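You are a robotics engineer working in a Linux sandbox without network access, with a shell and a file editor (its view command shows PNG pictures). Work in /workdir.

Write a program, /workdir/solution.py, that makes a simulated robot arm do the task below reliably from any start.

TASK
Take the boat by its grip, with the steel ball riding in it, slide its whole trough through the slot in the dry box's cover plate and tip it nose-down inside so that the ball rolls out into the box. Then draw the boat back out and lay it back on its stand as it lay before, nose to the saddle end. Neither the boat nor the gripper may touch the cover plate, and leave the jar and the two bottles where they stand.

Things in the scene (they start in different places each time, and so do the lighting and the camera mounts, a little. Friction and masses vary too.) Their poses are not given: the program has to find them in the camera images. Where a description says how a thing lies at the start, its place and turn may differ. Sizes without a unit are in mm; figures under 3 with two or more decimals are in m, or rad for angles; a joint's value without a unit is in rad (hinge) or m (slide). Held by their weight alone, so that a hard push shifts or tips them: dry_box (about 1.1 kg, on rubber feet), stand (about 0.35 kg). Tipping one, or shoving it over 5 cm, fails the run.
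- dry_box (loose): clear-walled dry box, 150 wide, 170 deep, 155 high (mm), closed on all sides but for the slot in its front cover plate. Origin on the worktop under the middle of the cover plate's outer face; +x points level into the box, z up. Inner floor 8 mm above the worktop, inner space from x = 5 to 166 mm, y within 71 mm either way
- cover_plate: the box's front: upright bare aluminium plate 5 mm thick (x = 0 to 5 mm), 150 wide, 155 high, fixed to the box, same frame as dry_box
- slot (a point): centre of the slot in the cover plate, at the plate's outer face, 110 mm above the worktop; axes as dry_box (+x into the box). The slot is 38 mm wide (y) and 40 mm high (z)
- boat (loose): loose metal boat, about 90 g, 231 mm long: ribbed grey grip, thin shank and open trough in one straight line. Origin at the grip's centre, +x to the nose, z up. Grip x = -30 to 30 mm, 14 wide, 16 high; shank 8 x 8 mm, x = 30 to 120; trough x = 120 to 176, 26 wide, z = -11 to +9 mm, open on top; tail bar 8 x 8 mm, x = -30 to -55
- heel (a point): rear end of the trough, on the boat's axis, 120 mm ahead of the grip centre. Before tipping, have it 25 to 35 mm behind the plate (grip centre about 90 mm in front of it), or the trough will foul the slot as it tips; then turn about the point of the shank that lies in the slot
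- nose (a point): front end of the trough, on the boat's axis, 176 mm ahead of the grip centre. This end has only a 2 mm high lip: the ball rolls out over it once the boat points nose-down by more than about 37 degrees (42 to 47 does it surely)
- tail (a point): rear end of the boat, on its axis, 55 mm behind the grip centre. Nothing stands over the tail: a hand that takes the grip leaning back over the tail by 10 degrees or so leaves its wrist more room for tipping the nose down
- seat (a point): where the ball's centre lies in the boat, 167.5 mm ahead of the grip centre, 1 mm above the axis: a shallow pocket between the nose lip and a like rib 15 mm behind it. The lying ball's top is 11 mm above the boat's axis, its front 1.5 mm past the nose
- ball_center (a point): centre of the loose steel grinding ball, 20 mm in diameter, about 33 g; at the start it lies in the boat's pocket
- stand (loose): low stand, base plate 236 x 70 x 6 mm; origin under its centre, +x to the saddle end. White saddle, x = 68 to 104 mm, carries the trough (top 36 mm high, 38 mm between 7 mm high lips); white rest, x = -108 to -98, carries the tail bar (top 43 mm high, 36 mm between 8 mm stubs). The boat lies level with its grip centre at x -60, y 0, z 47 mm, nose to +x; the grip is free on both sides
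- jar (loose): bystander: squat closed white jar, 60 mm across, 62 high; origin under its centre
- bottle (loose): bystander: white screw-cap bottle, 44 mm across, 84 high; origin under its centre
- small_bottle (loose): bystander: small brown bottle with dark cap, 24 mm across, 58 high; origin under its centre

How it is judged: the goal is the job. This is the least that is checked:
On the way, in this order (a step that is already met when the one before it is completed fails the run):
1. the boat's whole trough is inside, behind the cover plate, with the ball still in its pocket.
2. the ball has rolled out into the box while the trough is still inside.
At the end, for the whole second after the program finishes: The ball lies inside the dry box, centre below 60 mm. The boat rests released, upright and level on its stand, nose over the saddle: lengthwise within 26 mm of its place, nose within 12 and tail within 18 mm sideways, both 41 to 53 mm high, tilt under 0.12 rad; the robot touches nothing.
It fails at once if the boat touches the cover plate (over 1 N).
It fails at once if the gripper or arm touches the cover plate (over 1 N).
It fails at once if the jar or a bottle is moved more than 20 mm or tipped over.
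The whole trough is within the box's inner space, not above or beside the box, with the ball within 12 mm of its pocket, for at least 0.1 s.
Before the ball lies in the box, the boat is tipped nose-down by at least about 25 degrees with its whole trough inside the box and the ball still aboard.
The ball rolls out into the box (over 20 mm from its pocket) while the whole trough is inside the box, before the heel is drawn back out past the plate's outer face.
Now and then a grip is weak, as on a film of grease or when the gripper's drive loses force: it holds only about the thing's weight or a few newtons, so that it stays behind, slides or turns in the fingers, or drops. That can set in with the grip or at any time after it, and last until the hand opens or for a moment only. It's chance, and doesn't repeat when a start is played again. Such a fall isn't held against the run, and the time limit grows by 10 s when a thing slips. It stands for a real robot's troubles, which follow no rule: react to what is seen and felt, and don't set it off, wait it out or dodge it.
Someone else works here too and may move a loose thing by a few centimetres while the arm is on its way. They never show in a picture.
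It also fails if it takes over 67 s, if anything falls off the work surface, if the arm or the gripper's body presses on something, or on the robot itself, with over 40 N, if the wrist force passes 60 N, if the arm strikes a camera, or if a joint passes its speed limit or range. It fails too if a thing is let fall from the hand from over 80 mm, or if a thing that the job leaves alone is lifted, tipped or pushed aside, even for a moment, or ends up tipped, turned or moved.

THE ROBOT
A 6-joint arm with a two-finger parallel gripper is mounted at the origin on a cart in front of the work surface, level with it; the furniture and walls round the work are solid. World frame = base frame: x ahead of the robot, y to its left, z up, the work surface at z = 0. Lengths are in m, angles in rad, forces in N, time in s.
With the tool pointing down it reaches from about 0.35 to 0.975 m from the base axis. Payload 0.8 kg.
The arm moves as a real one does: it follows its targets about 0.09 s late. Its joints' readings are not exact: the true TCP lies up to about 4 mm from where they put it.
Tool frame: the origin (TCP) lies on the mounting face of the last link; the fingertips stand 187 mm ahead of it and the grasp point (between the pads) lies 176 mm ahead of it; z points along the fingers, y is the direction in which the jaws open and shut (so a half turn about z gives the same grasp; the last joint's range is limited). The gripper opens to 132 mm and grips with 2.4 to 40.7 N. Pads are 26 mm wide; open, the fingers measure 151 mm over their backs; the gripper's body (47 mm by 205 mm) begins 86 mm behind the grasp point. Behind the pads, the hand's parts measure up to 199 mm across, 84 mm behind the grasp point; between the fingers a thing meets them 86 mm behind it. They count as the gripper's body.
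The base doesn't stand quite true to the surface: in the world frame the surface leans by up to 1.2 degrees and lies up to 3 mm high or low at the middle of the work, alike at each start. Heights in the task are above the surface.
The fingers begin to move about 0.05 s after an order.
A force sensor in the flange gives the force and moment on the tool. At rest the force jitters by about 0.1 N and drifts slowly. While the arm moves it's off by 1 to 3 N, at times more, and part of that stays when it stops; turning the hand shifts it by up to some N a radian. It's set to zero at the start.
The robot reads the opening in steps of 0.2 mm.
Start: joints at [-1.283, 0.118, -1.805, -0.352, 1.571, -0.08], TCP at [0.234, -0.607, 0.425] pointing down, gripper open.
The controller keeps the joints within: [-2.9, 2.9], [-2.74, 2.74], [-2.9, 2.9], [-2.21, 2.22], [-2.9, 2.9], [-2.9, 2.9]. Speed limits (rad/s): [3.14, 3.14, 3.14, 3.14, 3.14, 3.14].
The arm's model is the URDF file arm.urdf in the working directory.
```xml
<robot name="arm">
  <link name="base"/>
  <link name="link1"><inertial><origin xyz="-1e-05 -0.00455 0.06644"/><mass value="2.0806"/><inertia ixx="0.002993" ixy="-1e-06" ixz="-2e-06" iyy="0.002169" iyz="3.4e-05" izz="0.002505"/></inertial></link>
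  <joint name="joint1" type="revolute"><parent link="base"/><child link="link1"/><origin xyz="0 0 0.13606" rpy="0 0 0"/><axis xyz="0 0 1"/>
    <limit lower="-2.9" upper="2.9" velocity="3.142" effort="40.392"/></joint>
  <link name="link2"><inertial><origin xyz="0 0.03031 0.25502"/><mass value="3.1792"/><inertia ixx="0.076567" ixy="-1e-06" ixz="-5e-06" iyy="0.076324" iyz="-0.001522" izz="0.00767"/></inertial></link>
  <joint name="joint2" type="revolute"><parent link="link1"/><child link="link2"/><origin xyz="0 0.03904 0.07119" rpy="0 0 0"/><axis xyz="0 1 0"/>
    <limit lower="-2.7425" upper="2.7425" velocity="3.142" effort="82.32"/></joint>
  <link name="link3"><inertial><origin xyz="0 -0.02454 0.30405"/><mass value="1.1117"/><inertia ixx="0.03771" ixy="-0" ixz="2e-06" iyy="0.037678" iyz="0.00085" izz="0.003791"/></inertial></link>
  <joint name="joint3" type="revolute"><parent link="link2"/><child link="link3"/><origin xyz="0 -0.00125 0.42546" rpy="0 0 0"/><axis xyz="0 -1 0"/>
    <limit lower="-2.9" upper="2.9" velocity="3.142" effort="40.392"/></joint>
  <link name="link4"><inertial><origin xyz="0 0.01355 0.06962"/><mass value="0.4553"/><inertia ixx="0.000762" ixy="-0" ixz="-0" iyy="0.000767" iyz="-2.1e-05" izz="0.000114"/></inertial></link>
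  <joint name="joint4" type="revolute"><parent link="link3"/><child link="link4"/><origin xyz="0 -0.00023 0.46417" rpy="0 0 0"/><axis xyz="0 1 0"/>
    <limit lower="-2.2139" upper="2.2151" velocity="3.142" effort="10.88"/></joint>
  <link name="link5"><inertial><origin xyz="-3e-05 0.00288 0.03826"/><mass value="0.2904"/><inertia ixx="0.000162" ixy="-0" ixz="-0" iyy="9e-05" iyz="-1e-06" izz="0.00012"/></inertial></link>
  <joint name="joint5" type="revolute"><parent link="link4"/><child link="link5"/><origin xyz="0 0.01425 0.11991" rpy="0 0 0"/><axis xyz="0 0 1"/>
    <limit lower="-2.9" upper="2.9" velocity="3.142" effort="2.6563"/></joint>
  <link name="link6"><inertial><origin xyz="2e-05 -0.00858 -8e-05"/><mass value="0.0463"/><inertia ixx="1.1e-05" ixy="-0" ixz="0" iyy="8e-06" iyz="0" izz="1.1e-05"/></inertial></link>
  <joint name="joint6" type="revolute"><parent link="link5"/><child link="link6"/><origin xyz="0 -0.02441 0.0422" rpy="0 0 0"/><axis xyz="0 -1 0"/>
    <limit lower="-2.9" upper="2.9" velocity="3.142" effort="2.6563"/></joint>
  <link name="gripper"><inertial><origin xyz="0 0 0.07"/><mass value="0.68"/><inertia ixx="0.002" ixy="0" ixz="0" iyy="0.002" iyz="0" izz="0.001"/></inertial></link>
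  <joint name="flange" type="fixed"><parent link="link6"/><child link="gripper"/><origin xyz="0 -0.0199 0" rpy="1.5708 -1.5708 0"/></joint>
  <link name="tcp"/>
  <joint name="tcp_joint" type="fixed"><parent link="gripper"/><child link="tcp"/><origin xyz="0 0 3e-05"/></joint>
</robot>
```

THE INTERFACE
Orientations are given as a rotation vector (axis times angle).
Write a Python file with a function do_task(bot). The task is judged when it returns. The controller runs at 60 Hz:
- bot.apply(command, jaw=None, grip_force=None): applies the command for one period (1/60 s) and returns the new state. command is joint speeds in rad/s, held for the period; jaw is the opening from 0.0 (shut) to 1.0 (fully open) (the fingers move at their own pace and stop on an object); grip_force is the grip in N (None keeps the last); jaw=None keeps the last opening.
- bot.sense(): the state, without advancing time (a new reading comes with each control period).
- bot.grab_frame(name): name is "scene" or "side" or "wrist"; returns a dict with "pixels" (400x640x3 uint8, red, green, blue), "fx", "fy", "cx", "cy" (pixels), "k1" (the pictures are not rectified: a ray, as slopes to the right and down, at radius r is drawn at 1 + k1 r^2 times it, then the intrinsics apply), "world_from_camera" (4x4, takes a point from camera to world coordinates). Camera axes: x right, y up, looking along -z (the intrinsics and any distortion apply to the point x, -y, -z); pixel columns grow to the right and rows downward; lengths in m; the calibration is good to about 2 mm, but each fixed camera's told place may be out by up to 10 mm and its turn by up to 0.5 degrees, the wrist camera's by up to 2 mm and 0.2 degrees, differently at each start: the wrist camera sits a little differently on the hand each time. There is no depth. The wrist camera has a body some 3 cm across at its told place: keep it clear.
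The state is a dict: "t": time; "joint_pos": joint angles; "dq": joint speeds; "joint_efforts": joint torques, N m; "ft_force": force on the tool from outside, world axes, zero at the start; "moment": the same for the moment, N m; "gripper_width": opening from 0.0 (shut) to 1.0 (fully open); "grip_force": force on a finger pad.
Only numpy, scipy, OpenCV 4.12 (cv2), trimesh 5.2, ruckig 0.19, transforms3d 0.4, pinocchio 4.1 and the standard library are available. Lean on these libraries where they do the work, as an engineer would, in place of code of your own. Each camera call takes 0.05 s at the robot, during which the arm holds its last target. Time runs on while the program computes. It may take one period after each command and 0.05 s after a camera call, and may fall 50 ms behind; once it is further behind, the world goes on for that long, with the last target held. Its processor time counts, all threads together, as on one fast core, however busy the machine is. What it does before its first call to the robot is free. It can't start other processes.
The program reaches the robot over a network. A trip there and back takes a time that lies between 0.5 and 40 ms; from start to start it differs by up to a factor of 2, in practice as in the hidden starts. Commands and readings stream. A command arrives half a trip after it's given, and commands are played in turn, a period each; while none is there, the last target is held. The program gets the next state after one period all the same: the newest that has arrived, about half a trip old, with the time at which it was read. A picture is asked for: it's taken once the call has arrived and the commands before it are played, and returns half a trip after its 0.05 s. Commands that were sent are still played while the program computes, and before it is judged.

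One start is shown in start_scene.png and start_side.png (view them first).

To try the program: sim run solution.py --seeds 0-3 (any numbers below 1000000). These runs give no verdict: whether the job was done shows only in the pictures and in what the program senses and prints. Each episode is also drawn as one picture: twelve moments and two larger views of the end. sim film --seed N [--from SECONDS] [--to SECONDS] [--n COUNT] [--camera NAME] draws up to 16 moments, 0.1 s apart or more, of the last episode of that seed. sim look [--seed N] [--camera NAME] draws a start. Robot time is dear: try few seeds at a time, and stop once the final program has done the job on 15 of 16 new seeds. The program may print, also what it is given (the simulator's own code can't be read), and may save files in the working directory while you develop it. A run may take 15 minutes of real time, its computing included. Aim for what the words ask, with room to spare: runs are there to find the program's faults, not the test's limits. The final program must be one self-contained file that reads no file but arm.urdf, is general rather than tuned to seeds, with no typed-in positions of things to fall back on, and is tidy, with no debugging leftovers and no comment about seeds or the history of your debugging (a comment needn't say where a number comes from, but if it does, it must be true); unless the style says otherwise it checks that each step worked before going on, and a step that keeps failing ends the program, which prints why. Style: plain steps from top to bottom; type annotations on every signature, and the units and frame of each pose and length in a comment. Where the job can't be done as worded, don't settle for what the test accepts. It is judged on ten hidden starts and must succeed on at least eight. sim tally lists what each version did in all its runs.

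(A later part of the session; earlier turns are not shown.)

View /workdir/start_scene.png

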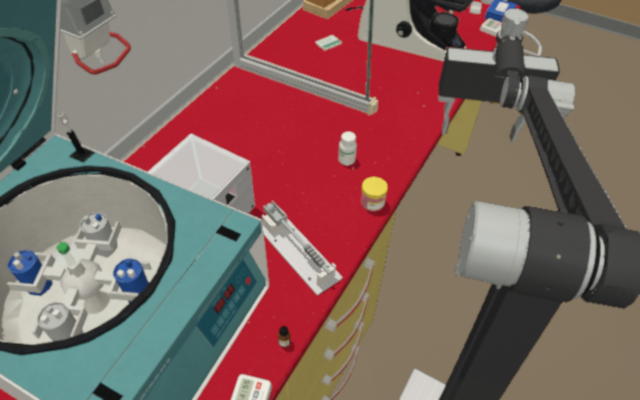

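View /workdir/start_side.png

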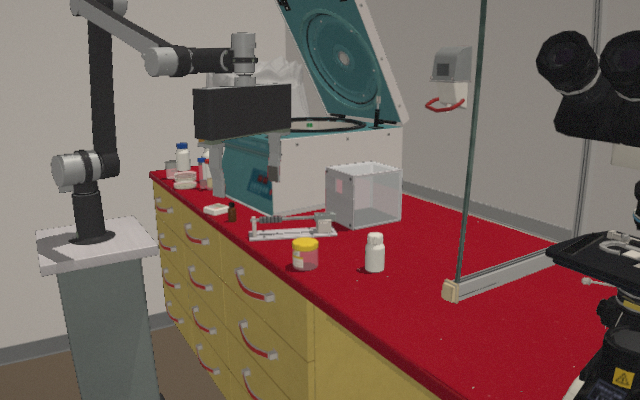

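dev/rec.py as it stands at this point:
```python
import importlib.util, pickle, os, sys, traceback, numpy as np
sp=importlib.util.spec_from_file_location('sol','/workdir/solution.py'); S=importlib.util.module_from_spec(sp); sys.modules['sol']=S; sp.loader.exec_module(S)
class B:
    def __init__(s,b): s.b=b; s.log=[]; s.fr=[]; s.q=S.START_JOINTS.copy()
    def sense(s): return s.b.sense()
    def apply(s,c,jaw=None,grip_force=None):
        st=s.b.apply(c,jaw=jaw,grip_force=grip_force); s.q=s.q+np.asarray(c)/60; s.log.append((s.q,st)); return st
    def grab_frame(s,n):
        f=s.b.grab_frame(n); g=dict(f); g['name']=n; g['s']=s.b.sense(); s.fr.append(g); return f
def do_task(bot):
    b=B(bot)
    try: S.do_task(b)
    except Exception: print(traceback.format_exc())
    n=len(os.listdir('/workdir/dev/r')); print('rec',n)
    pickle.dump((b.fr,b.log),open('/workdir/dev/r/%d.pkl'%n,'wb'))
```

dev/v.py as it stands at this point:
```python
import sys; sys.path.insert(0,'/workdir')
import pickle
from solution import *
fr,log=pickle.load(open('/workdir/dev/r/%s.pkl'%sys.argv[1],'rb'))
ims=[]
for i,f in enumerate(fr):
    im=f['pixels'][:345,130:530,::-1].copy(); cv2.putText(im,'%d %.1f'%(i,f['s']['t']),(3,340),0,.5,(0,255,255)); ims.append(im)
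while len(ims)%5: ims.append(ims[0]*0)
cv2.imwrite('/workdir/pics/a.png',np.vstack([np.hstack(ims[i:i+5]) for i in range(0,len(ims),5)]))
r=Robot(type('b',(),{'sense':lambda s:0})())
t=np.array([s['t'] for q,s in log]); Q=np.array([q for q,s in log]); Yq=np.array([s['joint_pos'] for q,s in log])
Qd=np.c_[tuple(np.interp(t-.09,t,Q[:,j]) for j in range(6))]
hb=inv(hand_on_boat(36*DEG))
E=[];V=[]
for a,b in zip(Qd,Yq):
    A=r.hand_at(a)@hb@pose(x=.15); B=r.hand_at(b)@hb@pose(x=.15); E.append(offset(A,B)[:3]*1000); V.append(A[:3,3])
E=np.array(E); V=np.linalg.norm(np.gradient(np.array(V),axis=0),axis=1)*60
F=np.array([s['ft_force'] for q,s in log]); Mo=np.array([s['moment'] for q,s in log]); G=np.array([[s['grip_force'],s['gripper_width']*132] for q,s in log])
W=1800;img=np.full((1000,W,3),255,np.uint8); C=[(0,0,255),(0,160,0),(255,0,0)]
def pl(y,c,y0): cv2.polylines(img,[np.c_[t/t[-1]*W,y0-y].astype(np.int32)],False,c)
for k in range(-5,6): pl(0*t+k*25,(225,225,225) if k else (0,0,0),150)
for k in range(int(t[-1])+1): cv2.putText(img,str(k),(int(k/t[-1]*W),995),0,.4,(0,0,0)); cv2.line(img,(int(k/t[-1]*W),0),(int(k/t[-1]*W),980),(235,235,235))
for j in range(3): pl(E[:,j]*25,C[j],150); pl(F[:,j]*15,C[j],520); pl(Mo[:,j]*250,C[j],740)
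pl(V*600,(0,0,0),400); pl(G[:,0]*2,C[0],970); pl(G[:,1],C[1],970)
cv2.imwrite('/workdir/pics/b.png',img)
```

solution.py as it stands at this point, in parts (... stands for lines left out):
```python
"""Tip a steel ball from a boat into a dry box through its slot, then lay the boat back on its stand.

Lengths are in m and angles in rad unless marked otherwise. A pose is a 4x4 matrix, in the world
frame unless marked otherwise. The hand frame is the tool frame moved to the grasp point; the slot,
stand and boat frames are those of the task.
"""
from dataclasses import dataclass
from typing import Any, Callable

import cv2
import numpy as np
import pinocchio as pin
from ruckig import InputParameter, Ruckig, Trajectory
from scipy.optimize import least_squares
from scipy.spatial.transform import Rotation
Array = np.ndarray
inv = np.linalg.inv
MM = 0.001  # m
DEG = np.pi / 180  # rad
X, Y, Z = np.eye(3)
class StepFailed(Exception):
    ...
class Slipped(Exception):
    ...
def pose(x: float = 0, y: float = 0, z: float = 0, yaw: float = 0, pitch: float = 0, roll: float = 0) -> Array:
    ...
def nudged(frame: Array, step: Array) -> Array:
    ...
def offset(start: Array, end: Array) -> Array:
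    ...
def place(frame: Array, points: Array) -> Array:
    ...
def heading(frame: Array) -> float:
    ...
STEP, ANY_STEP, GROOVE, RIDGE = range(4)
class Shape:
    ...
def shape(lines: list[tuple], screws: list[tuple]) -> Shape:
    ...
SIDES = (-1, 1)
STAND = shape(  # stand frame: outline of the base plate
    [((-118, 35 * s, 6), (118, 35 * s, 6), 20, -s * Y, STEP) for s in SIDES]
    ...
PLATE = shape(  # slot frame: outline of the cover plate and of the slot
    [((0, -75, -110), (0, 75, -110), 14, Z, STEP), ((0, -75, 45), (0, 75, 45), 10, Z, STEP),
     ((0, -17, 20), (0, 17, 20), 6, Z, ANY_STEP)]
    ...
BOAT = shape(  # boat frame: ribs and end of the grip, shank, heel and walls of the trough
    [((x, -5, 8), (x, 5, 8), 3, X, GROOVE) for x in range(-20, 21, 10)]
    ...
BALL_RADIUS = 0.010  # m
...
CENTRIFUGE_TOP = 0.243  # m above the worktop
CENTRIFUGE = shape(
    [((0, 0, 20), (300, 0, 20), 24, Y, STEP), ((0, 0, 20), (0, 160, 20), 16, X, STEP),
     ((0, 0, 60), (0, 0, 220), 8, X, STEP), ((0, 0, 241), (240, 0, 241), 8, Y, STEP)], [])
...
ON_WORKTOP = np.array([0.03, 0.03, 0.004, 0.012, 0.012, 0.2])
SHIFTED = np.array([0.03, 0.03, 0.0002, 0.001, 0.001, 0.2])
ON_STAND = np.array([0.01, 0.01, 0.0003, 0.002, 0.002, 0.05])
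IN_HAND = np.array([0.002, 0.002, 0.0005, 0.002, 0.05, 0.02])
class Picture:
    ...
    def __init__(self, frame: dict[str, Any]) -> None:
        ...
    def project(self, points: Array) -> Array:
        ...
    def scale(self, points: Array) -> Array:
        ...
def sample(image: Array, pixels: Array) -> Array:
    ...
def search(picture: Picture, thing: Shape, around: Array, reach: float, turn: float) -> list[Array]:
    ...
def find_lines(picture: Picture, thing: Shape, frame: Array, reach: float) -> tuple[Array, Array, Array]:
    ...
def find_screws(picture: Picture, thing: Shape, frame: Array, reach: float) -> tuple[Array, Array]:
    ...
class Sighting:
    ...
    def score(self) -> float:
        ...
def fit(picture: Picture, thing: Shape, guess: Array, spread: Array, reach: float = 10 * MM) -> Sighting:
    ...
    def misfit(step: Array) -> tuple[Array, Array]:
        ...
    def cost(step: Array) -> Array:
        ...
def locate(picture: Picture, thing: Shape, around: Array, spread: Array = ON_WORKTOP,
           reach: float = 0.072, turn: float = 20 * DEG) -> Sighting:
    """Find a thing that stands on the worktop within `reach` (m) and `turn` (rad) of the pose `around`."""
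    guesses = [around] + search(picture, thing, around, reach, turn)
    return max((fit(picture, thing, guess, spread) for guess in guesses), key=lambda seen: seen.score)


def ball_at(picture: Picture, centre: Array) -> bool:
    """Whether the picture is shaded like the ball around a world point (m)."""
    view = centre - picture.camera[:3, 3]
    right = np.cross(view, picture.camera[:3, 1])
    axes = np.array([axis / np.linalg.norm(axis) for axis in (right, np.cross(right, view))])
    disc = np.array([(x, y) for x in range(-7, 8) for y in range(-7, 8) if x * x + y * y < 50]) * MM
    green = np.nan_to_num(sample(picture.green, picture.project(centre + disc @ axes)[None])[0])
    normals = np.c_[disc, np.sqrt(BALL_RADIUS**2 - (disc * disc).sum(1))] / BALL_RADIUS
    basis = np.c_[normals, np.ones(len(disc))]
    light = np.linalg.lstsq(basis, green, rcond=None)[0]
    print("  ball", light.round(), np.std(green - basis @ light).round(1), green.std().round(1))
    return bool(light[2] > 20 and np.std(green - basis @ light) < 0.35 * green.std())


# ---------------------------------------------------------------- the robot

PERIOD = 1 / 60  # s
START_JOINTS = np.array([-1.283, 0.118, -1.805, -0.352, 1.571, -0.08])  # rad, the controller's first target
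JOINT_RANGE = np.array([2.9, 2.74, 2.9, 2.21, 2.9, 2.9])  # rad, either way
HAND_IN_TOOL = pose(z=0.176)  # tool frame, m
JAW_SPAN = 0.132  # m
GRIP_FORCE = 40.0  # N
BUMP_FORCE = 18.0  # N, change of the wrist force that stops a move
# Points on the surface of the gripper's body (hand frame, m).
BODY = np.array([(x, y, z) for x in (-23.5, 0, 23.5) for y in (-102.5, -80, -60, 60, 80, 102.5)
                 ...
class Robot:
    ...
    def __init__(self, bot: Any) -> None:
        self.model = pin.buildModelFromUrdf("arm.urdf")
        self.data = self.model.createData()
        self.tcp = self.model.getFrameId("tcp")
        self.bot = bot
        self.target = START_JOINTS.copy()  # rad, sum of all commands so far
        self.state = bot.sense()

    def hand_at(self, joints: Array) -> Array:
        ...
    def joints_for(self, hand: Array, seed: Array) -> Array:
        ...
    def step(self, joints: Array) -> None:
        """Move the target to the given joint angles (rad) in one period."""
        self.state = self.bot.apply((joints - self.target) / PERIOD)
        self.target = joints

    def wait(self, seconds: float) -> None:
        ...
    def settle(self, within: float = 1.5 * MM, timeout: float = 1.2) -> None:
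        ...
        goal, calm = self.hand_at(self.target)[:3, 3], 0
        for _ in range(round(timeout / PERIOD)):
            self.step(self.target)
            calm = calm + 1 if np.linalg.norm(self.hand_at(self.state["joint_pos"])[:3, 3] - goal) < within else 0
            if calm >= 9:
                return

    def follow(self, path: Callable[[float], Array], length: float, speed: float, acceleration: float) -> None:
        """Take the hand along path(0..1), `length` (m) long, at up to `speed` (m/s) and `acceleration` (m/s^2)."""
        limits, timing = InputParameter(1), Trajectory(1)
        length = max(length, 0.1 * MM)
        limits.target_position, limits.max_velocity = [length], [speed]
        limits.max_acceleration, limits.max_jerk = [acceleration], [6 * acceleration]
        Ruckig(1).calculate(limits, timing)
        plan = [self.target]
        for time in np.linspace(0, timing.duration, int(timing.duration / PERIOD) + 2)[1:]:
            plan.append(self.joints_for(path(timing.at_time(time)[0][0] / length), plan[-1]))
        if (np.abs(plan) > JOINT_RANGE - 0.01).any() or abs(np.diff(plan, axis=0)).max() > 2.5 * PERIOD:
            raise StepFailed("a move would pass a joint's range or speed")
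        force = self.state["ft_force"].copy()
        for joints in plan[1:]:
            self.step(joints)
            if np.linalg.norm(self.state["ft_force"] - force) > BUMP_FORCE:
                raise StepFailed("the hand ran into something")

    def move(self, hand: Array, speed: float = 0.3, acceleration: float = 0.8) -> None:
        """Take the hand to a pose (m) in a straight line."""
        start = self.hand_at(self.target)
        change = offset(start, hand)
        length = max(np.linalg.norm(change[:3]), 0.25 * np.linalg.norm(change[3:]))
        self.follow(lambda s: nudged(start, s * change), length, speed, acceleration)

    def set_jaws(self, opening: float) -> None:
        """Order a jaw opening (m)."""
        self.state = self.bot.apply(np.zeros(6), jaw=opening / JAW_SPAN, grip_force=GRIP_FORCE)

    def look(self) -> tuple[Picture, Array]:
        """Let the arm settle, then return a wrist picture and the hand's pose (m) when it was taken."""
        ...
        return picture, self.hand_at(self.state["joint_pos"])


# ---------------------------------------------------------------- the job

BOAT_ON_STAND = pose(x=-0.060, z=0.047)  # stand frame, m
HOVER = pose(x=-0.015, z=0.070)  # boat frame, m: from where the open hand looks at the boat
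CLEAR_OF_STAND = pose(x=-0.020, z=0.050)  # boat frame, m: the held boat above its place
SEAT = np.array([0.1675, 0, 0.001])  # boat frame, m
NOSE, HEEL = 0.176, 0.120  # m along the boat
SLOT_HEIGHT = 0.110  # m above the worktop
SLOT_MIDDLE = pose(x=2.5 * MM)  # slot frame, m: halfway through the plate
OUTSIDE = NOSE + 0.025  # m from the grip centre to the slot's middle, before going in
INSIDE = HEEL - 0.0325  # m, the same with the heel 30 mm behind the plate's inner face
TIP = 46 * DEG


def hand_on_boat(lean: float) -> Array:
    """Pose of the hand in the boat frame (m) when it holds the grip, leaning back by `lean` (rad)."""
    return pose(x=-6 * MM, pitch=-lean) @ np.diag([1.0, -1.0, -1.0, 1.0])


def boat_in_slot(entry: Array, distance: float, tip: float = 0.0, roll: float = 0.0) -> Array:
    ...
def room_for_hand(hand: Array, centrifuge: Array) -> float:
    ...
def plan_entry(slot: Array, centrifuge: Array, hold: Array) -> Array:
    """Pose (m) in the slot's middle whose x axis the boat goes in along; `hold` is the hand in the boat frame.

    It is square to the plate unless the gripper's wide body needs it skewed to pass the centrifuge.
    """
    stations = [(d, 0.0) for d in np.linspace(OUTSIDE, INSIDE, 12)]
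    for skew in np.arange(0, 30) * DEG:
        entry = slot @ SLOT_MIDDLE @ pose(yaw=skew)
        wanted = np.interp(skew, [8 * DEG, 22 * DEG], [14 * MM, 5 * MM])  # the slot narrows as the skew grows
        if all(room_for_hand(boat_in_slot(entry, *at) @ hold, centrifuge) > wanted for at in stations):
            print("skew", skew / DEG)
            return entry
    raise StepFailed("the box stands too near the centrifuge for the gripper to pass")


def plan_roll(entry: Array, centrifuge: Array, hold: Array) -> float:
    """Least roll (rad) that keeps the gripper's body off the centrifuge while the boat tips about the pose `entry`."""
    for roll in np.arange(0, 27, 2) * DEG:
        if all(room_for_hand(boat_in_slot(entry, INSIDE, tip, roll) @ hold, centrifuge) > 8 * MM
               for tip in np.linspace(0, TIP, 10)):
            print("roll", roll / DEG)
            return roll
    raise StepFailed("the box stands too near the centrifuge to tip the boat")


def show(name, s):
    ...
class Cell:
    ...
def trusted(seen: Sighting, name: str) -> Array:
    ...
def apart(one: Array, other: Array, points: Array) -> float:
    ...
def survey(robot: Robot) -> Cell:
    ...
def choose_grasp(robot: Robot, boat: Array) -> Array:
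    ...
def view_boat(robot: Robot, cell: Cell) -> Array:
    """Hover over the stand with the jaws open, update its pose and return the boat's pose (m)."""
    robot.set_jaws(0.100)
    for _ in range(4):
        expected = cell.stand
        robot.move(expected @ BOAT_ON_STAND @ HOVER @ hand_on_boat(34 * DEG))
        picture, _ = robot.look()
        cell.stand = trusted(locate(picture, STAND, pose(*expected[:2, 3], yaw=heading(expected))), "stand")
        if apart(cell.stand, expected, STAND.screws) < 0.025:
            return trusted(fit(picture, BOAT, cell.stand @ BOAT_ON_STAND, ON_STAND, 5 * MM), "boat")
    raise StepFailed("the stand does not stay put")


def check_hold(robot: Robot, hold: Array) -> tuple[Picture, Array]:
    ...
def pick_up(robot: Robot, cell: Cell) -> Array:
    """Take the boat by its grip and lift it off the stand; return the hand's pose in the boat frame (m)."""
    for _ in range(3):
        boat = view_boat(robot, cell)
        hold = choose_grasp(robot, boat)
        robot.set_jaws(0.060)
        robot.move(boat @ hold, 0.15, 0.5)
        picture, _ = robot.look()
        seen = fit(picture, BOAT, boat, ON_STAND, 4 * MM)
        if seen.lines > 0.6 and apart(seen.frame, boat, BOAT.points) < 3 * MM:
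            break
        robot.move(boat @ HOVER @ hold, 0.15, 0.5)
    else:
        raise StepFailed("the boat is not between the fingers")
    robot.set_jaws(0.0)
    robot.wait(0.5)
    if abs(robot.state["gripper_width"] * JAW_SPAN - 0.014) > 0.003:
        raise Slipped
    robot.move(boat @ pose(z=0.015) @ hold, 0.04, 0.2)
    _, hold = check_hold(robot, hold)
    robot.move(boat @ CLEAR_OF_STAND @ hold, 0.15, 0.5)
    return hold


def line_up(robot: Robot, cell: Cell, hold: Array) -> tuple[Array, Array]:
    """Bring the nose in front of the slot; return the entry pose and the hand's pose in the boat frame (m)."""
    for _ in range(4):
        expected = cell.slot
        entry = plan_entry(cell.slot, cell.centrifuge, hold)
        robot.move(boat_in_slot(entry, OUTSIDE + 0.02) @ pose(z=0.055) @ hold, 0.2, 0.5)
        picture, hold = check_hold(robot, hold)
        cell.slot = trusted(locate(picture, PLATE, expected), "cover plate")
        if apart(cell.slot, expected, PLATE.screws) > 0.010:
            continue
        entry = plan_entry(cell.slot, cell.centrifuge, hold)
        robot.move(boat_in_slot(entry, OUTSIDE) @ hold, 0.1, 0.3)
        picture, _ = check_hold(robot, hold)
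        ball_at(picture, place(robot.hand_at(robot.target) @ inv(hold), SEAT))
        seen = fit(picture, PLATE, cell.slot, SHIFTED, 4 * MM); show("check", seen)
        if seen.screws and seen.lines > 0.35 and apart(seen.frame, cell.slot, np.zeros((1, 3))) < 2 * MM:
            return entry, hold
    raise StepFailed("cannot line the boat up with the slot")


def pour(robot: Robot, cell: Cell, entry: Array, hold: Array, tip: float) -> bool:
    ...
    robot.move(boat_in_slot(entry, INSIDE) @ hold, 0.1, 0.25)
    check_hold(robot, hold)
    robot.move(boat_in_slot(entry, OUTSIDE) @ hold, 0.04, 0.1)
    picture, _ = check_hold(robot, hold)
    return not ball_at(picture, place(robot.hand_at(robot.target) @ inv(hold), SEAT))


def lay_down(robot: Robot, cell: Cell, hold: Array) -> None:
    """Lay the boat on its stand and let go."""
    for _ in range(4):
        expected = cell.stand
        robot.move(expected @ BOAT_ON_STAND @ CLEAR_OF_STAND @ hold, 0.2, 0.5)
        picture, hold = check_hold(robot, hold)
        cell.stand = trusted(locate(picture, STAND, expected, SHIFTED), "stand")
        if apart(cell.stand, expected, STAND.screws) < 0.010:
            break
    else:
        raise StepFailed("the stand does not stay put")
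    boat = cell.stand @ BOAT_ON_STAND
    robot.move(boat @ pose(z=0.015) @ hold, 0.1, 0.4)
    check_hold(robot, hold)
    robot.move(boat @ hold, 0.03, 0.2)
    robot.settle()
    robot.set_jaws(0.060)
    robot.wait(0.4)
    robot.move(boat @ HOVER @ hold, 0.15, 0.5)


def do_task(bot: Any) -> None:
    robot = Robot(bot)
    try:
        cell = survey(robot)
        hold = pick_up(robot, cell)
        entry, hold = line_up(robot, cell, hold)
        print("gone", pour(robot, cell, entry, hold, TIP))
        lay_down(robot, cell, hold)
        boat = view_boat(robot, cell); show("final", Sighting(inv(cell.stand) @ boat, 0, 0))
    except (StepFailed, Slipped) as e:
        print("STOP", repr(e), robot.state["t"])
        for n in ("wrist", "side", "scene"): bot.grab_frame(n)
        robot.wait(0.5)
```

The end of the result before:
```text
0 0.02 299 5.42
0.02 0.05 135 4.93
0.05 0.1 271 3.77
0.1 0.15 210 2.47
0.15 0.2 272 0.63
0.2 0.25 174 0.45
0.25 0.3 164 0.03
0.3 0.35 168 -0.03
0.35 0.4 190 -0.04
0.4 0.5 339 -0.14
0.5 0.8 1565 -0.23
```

```bash
cd /workdir; python3 - <<'E'
s=open('solution.py').read()
def rep(a,b):
    global s
    assert a in s,a
    s=s.replace(a,b)
def between(a,b,new):
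    global s
    i=s.index(a); j=s.index(b,i); s=s[:i]+new+s[j:]
rep('from dataclasses import','from collections import deque\nfrom dataclasses import')
rep('''        self.target = START_JOINTS.copy()  # rad, sum of all commands so far
''','''        self.target = START_JOINTS.copy()  # rad, where the joints are meant to be
        self.trim = np.zeros(6)  # rad, added to the target against friction
        self.recent = deque([self.target], maxlen=LAG)
''')
rep('''JOINT_RANGE =''','''LAG = 6  # periods by which the readings trail the target
CREEP = 0.14  # rad/s; only below this does the controller work off its own following error
JOINT_RANGE =''')
between('''        self.state = self.bot.apply((joints''','    def wait','''        trim = self.trim * (1 - 5 * PERIOD)
        if abs(joints - self.target).max() > CREEP * PERIOD:
            trim = np.clip(self.trim + 4 * PERIOD * (self.recent[0] - self.state["joint_pos"]), -0.02, 0.02)
        self.state = self.bot.apply((joints + trim - self.target - self.trim) / PERIOD)
        self.target, self.trim = joints, trim
        self.recent.append(joints)

''')
rep('''speed: float, acceleration: float) -> None:
        """Take the hand along path(0..1), `length` (m) long, at up to `speed` (m/s) and `acceleration` (m/s^2)."""''',
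'''speed: float, acceleration: float,
               watch: Callable[[Picture], bool] | None = None, watched: float = np.inf) -> bool:
        """Take the hand along path(0..1), `length` (m) long, at up to `speed` (m/s) and `acceleration` (m/s^2).

        For the first `watched` (m) of the way, `watch` is shown a wrist picture every few periods.
        If it objects, the hand stops and the result is False.
        """''')
between('''        plan = [self.target]''','    def set_jaws','''        times = np.linspace(0, timing.duration, int(timing.duration / PERIOD) + 2)[1:]
        travel = [timing.at_time(time)[0][0] for time in times]
        plan = [self.target]
        for distance in travel:
            plan.append(self.joints_for(path(distance / length), plan[-1]))
        if (np.abs(plan) > JOINT_RANGE - 0.025).any() or abs(np.diff(plan, axis=0)).max() > 2.5 * PERIOD:
            raise StepFailed("a move would pass a joint's range or speed")
        force = self.state["ft_force"].copy()
        for count, (distance, joints) in enumerate(zip(travel, plan[1:]), 1):
            self.step(joints)
            if np.linalg.norm(self.state["ft_force"] - force) > BUMP_FORCE:
                raise StepFailed("the hand ran into something")
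            if watch and count % 8 == 0 and distance < watched and not watch(Picture(self.bot.grab_frame("wrist"))):
                return False
        return True

    def move(self, hand: Array, speed: float = 0.3, acceleration: float = 0.8,
             watch: Callable[[Picture], bool] | None = None, watched: float = np.inf) -> bool:
        """Take the hand to a pose (m) in a straight line; see `follow`."""
        start = self.hand_at(self.target)
        change = offset(start, hand)
        length = max(np.linalg.norm(change[:3]), 0.25 * np.linalg.norm(change[3:]))
        return self.follow(lambda s: nudged(start, s * change), length, speed, acceleration, watch, watched)

''')
rep('''OUTSIDE = NOSE + 0.025''','''OUTSIDE = NOSE + 0.045''')
rep('''def ball_at(''','''def still_there(thing: Shape, frame: Array) -> Callable[[Picture], bool]:
    """A quick test of whether a picture shows a thing's screws where the pose `frame` (m) puts them."""

    def test(picture: Picture) -> bool:
        screws, heads = find_screws(picture, thing, frame, 5 * MM)
        world = place(frame, screws)
        error = np.linalg.norm(picture.project(world) - heads, axis=1) / picture.scale(world)  # m
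        print("   w", (error / MM).round(1), end="")
        return bool(len(error) and np.median(error) < 2.5 * MM)

    return test


def ball_at(''')
rep('''    robot.move(boat @ CLEAR_OF_STAND @ hold, 0.15, 0.5)
''','''    robot.move(boat @ ABOVE_BOX @ hold, 0.2, 0.6)
''')
rep('''CLEAR_OF_STAND = pose(x=-0.020, z=0.050)''','''ABOVE_BOX = pose(x=-0.020, z=0.130)  # boat frame, m: the held boat over its place, higher than the box
CLEAR_OF_STAND = pose(x=-0.015, z=0.040)''')
rep('''        robot.set_jaws(0.060)
        robot.move(boat @ hold''','''        robot.move(boat @ hold''')
rep('robot.set_jaws(0.100)','robot.set_jaws(0.090)')
rep('''    robot.wait(0.5)
    if abs''','''    robot.wait(0.6)
    if abs''')
between('def line_up','def lay_down','''def slide_in(robot: Robot, cell: Cell, hold: Array) -> Array:
    """Line the boat up with the slot and slide the trough through; return the hand's pose in the boat frame (m)."""
    for _ in range(5):
        expected = cell.slot
        entry = plan_entry(cell.slot, cell.centrifuge, hold)
        robot.move(boat_in_slot(entry, OUTSIDE) @ pose(z=RAISED) @ hold, 0.2, 0.5)
        picture, hold = check_hold(robot, hold)
        cell.slot = trusted(locate(picture, PLATE, expected), "cover plate")
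        if apart(cell.slot, expected, PLATE.screws) > 0.015:
            continue
        entry = plan_entry(cell.slot, cell.centrifuge, hold)
        robot.move(boat_in_slot(entry, OUTSIDE) @ hold, 0.1, 0.3)
        picture, _ = check_hold(robot, hold)
        ball_at(picture, place(robot.hand_at(robot.target) @ inv(hold), SEAT))
        watch = still_there(PLATE, cell.slot)
        if watch(picture) and robot.move(boat_in_slot(entry, INSIDE) @ hold, *SLIDE, watch, OUTSIDE - NOSE):
            return hold
        robot.move(boat_in_slot(entry, OUTSIDE + 0.015) @ hold, *SLIDE)
    raise StepFailed("cannot line the boat up with the slot")


def centre_in_slot(robot: Robot, cell: Cell, hold: Array) -> Array:
    """With the trough inside, follow any shift of the box; return the entry pose (m)."""
    for _ in range(4):
        picture, _ = robot.look()
        if still_there(PLATE, cell.slot)(picture):
            return plan_entry(cell.slot, cell.centrifuge, hold)
        cell.slot = trusted(locate(picture, PLATE, cell.slot), "cover plate")
        robot.move(boat_in_slot(plan_entry(cell.slot, cell.centrifuge, hold), INSIDE) @ hold, 0.02, 0.05)
    raise StepFailed("the box does not stay put")


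def tip_out(robot: Robot, cell: Cell, hold: Array, tip: float) -> None:
    """Tip the boat nose-down by `tip` (rad) about the shank in the slot, let the ball go and level the boat."""
    entry = centre_in_slot(robot, cell, hold)
    roll = plan_roll(entry, cell.centrifuge, hold)
    robot.move(boat_in_slot(entry, INSIDE, 0, roll) @ hold, *TURN)
    robot.follow(lambda s: boat_in_slot(entry, INSIDE, s * tip, roll) @ hold, 0.25 * tip, *TURN)
    robot.wait(0.6)
    robot.follow(lambda s: boat_in_slot(entry, INSIDE, (1 - s) * tip, roll) @ hold, 0.25 * tip, *TURN)
    robot.move(boat_in_slot(entry, INSIDE) @ hold, *TURN)


def draw_out(robot: Robot, cell: Cell, hold: Array) -> bool:
    """Draw the boat out of the slot; return whether the ball is still in it."""
    for _ in range(4):
        entry = centre_in_slot(robot, cell, hold)
        if robot.move(boat_in_slot(entry, NOSE + 0.030) @ hold, *SLIDE, still_there(PLATE, cell.slot), HEEL - INSIDE - 6 * MM):
            picture, _ = check_hold(robot, hold)
            return ball_at(picture, place(robot.hand_at(robot.target) @ inv(hold), SEAT))
    raise StepFailed("the box does not stay put")


''')
between('def lay_down','    robot.settle()\n    robot.set_jaws(0.060)','''def lay_down(robot: Robot, cell: Cell, hold: Array) -> None:
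    """Lay the boat on its stand and let go."""
    robot.move(pose(z=RAISED) @ robot.hand_at(robot.target), 0.2, 0.6)
    robot.move(cell.stand @ BOAT_ON_STAND @ ABOVE_BOX @ hold, 0.2, 0.6)
    for _ in range(5):
        expected = cell.stand
        robot.move(expected @ BOAT_ON_STAND @ CLEAR_OF_STAND @ hold, 0.2, 0.6)
        picture, hold = check_hold(robot, hold)
        cell.stand = trusted(locate(picture, STAND, expected, SHIFTED), "stand")
        if apart(cell.stand, expected, STAND.screws) > 0.005:
            continue
        boat = cell.stand @ BOAT_ON_STAND
        if robot.move(boat @ hold, *SLIDE, still_there(STAND, cell.stand)):
            break
    else:
        raise StepFailed("the stand does not stay put")
''')
rep('''        entry, hold = line_up(robot, cell, hold)
        print("gone", pour(robot, cell, entry, hold, TIP))
''','''        hold = slide_in(robot, cell, hold)
        tip_out(robot, cell, hold, TIP)
        print("ball aboard", draw_out(robot, cell, hold))
''')
rep('''TIP = 46 * DEG
''','''RAISED = 0.065  # m above the slot: the boat passes over the box, and the camera sees the whole plate
TIP = 46 * DEG
SLIDE = 0.035, 0.1  # m/s, m/s^2
TURN = 0.09, 0.1  # m/s, m/s^2 at 0.25 m from the axis
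''')
rep('''            print("skew", skew / DEG)
''','')
rep('''print("roll", roll / DEG)''','''print("roll", roll / DEG, "heading", heading(entry) / DEG)''')
open('solution.py','w').write(s)
r=open('dev/rec.py').read()
r=r.replace("def do_task(bot):\n    b=B(bot)","""def do_task(bot):
    b=B(bot); b.tg=[]; b.ev=[]
    st=S.Robot.step
    def step(self,j): st(self,j); b.log[-1]=(j,b.log[-1][1])
    S.Robot.step=step
    pe=S.plan_entry
    def plan_entry(slot,cf,hold): b.ev.append((b.sense()['t'],slot,cf,hold)); return pe(slot,cf,hold)
    S.plan_entry=plan_entry""").replace("pickle.dump((b.fr,b.log),","b.fr[0]['ev']=b.ev; pickle.dump((b.fr,b.log),")
open('dev/rec.py','w').write(r)
E
cat > dev/c.py <<'E'
import sys; sys.path.insert(0,'/workdir')
import pickle
from solution import *
def bar(x0,x1,w,z0,z1): return [(x,y,z) for x in np.arange(x0,x1+.1,1.) for y in (-w,w) for z in (z0,z1)]
P=np.array(bar(30,120,4,-4,4)+bar(120,176,13,-11,9)+[(120,y,z) for y in range(-13,14,2) for z in (-11,9)]+[(167.5,0,11)])*MM
r=Robot(type('b',(),{'sense':lambda s:0})())
for n in sys.argv[1:]:
    fr,log=pickle.load(open('/workdir/dev/r/%s.pkl'%n,'rb')); ev=fr[0]['ev']; out={}; cfm=1
    for q,s in log:
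        e=[e for e in ev if e[0]<=s['t']]
        if not e: continue
        _,slot,cf,hold=e[-1]; h=r.hand_at(s['joint_pos']); B=inv(slot)@h@inv(hold); p=place(B,P)*1000
        dx=np.maximum(np.maximum(-p[:,0],p[:,0]-5),0); m=np.maximum(np.minimum(19-abs(p[:,1]),20-abs(p[:,2])),0)
        d=np.hypot(np.hypot(dx,m),np.maximum(p[:,2]-45,0)).min(); k=int(s['t']); out[k]=min(out.get(k,99),d); cfm=min(cfm,room_for_hand(h,cf))
    print(n,' '.join('%d:%.1f'%kv for kv in out.items() if kv[1]<15),'cf %.1f'%(cfm*1000))
E
sim run dev/rec.py --seeds 8-11;  cd dev; python3 c.py 5 6 7 8; python3 v.py 5
```

View /workdir/pics/b.png

```text
seed 8: ran (39.83 s, 1.17 s of it while the program computed)
  peaks (forces smoothed over 0.04 s; joint_speed as a share of its limit): {'wrist_N': 2.36, 'joint_speed': 0.36}; upsets: ['dry_box was moved 16 mm at 13.6 s']
  printed:
    stand [ 5.189e+02 -2.403e+02  2.000e-01] [-15.71   0.27  -0.28] 0.6 3
    cover plate [ 663.  -285.5  106.4] [-5.9   0.17 -0.46] 0.95 4
    centrifuge [ 4.857e+02 -1.632e+02  2.000e-01] [ 3.5  -0.02 -0.31] 0.89 0
    stand [ 5.078e+02 -2.376e+02 -4.000e-01] [-15.38   0.61   0.02] 0.88 4
    boat [ 447.1 -219.8   47.3] [-1.593e+01  5.900e-01  1.000e-02] 0.97 0
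    lean 37.0
      hold t=7.2 0.93 2.2
      hold t=9.9 0.97 0.5
    cover plate [ 663.2 -285.   107.1] [-5.73  0.16 -0.54] 0.64 4
      hold t=11.3 0.96 0.7
      ball [-31.  75. 128.  60.] 4.6 30.2
       w [0.7 0.8]   w [0.7 0.7]   w [0.7 0.8]   w [0.7 0.7]   w [0.6 0.6]   w [0.6 0.7]   w [0.5 0.7]   w [0.5 0.6]   w [0.5 0.7]   w [0.4 0.6]   w [0.5 0.4]   w [0.4 3.9 0.5]   w []cover plate [ 645.4 -286.9  107.5] [-5.84  0.01 -0.61] 0.55 4
       w [0.4 0.3 0.1 0.4]roll 0.0 heading -1.8426539914795037
       w [0.4 0.3 0.3 0.4]   w [0.7 0.3 0.2 0.4]   w [0.4 0.3 0.2 0.4]   w [0.4 0.2 0.1 0.4]   w [0.6 0.3 0.2 0.4]   w [0.5 0.4 0.2 0.5]   w [0.5 0.5 0.2 0.6]   w [0.4 0.6 0.5 0.7]  hold t=30.4 0.94 1.6
      ball [  6. -72. -70. 199.] 17.5 30.9
    ball aboard False
      hold t=33.5 0.94 1.8
    stand [ 5.073e+02 -2.375e+02 -4.000e-01] [-15.3    0.61   0.02] 0.81 2
       w [0.2 0.2]   w [0.2 0.1]   w [0.2 0.1]   w [0.2 0.3]   w [0.2 0.2]   w [0.1 0.3]   w [0.2 0.4]   w [0.1 0.4]   w [0.2 0.4]   w [0.2 0.4]   w [2.7 0.1 0.4]   w [2.7 0.1 0.4]   w [2.8 0.1 0.4]stand [ 5.078e+02 -2.376e+02 -3.000e-01] [-1.536e+01  5.800e-01  1.000e-02] 0.87 4
    boat [ 451.2 -221.7   47.4] [-1.529e+01  5.600e-01  1.000e-02] 0.94 0
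    final [-59.3   0.4  47.1] [ 0.07 -0.03  0.  ] 0 0
    rec 8
seed 9: ran (17.91 s, 0.93 s of it while the program computed)
  peaks (forces smoothed over 0.04 s; joint_speed as a share of its limit): {'wrist_N': 5.22, 'joint_speed': 0.33}; upsets: ['dry_box was moved 22 mm at 12.9 s']
  printed:
    stand [ 498.  -256.6    0.8] [-0.02  0.06 -0.11] 0.56 1
    cover plate [ 701.9 -311.4  108.3] [-5.85 -0.08 -0.47] 0.96 4
    centrifuge [ 4.866e+02 -1.651e+02  3.000e-01] [ 3.62 -0.11 -0.41] 0.98 0
    stand [ 503.9 -270.6   -0. ] [ 0.28  0.4  -0.08] 0.88 4
    boat [ 440.5 -271.    47.5] [-0.16  0.37 -0.08] 0.9 0
    lean 38.0
      hold t=7.1 0.92 2.2
      hold t=9.3 0.97 0.7
    cover plate [ 701.3 -310.5  108.6] [-5.8  -0.19 -0.47] 0.66 4
      hold t=10.8 0.94 0.3
      ball [-18.  81.  73. 103.] 3.1 29.3
       w [0.5 0.7]   w [0.5 0.6]   w [0.4 0.6]   w [0.6 0.7]   w [0.4 0.5]   w [0.2 0.5]   w [0.2 0.3]   w [0.2 0.3]   w [0.2 0.3]   w [0.2 0.4]   w [0.3 0.4]   w [0.3 4.3 0.4 4.1]   w []cover plate [ 772.2 -329.6  110.5] [-0.03 -0.59 -0.73] 0.16 2
    STOP StepFailed('cannot find the cover plate') 15.8583
    rec 5
seed 10: ran (39.88 s, 1.23 s of it while the program computed)
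  peaks (forces smoothed over 0.04 s; joint_speed as a share of its limit): {'wrist_N': 2.08, 'joint_speed': 0.41}
  printed:
    stand [ 491.5 -370.6    0.5] [-2.59  0.31 -0.25] 0.87 2
    cover plate [ 668.6 -342.9  106.9] [-18.21  -0.03  -0.38] 0.88 3
    centrifuge [ 484.3 -165.8    1.5] [ 3.79  0.22 -0.42] 1.0 0
    stand [ 493.1 -380.6   -2.7] [-1.82  0.31 -0.17] 0.85 4
    boat [ 431.4 -376.4   44.7] [-1.76  0.28 -0.17] 0.81 0
    lean 38.0
      hold t=7.0 0.89 1.3
      hold t=9.7 0.96 0.5
    cover plate [ 670.4 -342.5  106.3] [-18.2   0.   -0.4] 0.54 4
      hold t=11.5 0.99 0.3
      ball [-0. 52. 86. 76.] 4.2 19.7
       w [0.4 0.7]   w [0.6 0.6]   w [0.5 0.6]   w [0.4 0.6]   w [0.3 0.5]   w [0.3 0.5]   w [0.2 0.4]   w [0.1 0.4]   w [0.2 0.3]   w [0.2 0.2]   w [0.3 0.1]   w [0.2 3.  0.3]   w [1.6 1.9 1.5 1.8]roll 0.0 heading -15.204521561586294
       w [1.7 1.8 1.6 1.8]   w [1.6 1.8 1.5 1.8]   w [1.7 1.8 1.5 1.8]   w [1.7 1.9 1.3 1.8]   w [1.6 1.8 1.5 1.7]   w [1.6 1.7 1.4 1.5]   w [1.7 1.6 1.4 1.5]   w [1.5 1.5 1.3 1.4]  hold t=29.9 0.97 0.6
      ball [  2. -25. -68. 196.] 14.8 18.0
    ball aboard False
      hold t=33.0 0.82 0.8
    stand [ 492.8 -380.7   -2.6] [-1.54  0.3  -0.17] 0.77 2
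       w [0.2 0.3]   w [0.2 0.2]   w [3.2 0.2 0.3]   w [2.6 0.3 0.5]   w [2.5 0.2 0.5]   w [0.1 0.5]   w [0.1 0.4]   w [0.2 0.5]   w [0.1 0.4]   w [0.1 0.5]   w [3.1 0.  0.6]   w [2.9 0.  0.6]   w [2.9 0.2 0.5]stand [ 492.6 -380.8   -0.7] [-1.62  0.88 -0.02] 0.88 4
    boat [ 433.7 -379.4   47.3] [-1.39  0.85 -0.02] 0.88 0
    final [-59.7  -0.2  47.1] [ 0.23 -0.03 -0.  ] 0 0
    rec 6
seed 11: ran (37.5 s, 1.24 s of it while the program computed)
  peaks (forces smoothed over 0.04 s; joint_speed as a share of its limit): {'wrist_N': 2.11, 'joint_speed': 0.42}
  printed:
    stand [ 457.5 -290.8   -2. ] [-22.33   0.71  -0.31] 0.4 4
    cover plate [ 632.8 -317.   105.4] [-20.81   0.12  -0.59] 0.84 4
    centrifuge [ 4.834e+02 -1.663e+02  3.000e-01] [ 3.57  0.   -0.42] 0.98 0
    stand [ 462.  -291.7   -1.5] [-2.233e+01  4.700e-01  1.000e-02] 0.88 4
    boat [ 407.  -268.1   46.1] [-2.213e+01  4.300e-01  1.000e-02] 0.93 0
    lean 36.0
      hold t=6.8 0.89 2.4
      hold t=9.3 0.9 0.5
    cover plate [ 632.9 -316.4  106.3] [-20.85   0.08  -0.63] 0.64 4
      hold t=10.7 0.89 0.4
      ball [-43.  63.  22. 143.] 5.7 27.2
       w [0.7 0.9]   w [0.8 0.9]   w [0.6 0.8]   w [1.1 1.3]   w [0.8 0.8]   w [0.7 0.8]   w [0.5 0.6]   w [0.4 0.7]   w [0.2 0.6]   w [0.4 0.6]   w [0.3 4.  0.6]   w [0.3 2.2 0.5]   w [1.5 1.8 1.4 1.9]roll 0.0 heading -9.85471669301701
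       w [1.4 1.8 1.5 2. ]   w [1.4 1.8 1.5 2. ]   w [1.4 1.8 1.4 2. ]   w [1.6 2.  1.6 2.2]   w [1.5 1.8 1.6 2. ]   w [1.5 1.7 1.5 1.9]   w [1.5 1.7 1.5 1.9]   w [1.4 1.7 1.5 1.8]  hold t=28.1 0.88 0.7
      ball [  1. -71. -39. 193.] 17.9 30.4
    ball aboard False
      hold t=31.1 0.88 0.9
    stand [ 461.5 -291.4   -1.5] [-2.236e+01  4.600e-01  1.000e-02] 0.79 2
       w [0.4 0.3]   w [0.2 0.3]   w [0.2 0.4]   w [0.2 0.3]   w [0.2 0.3]   w [0.2 0.4]   w [0.3 0.4]   w [0.3 0.4]   w [0.1 0.4]   w [3.2 0.3 0.5]   w [3.  0.2 0.6]   w [3.  0.4 0.4]   w [3.1 0.3 0.5]stand [ 461.8 -291.7   -1.4] [-22.3    0.52  -0.06] 0.87 4
    boat [ 407.4 -269.4   46.2] [-21.99   0.49  -0.05] 0.92 0
    final [-59.3  -0.1  47.1] [ 0.3  -0.03  0.  ] 0 0
    rec 7
seed 8 drawn, picture: /workdir/pics/film_21_8.png
seed 9 drawn, picture: /workdir/pics/film_21_9.png
seed 10 drawn, picture: /workdir/pics/film_21_10.png
seed 11 drawn, picture: /workdir/pics/film_21_11.png
4 run
5 12:5.7 13:3.9 14:5.3 15:14.5 16:14.7 cf 15.8
6 13:5.7 14:5.8 15:5.8 16:14.8 17:10.4 18:6.0 19:5.4 20:6.9 21:3.6 22:7.4 23:12.3 24:13.6 25:14.1 26:6.0 27:5.7 28:5.7 29:10.0 cf 15.4
7 12:4.9 13:5.0 14:5.1 15:12.4 16:10.7 17:11.5 18:5.8 19:5.9 20:2.8 21:8.0 22:11.4 23:11.4 24:5.6 25:5.0 26:5.0 27:5.0 cf 14.5
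8 12:10.1 13:5.3 14:5.6 15:5.7 16:12.6 17:12.6 18:11.8 19:13.3 20:6.1 21:6.9 22:3.8 23:8.3 24:8.4 25:11.9 26:13.0 27:5.5 28:5.5 29:5.6 cf 13.2
```

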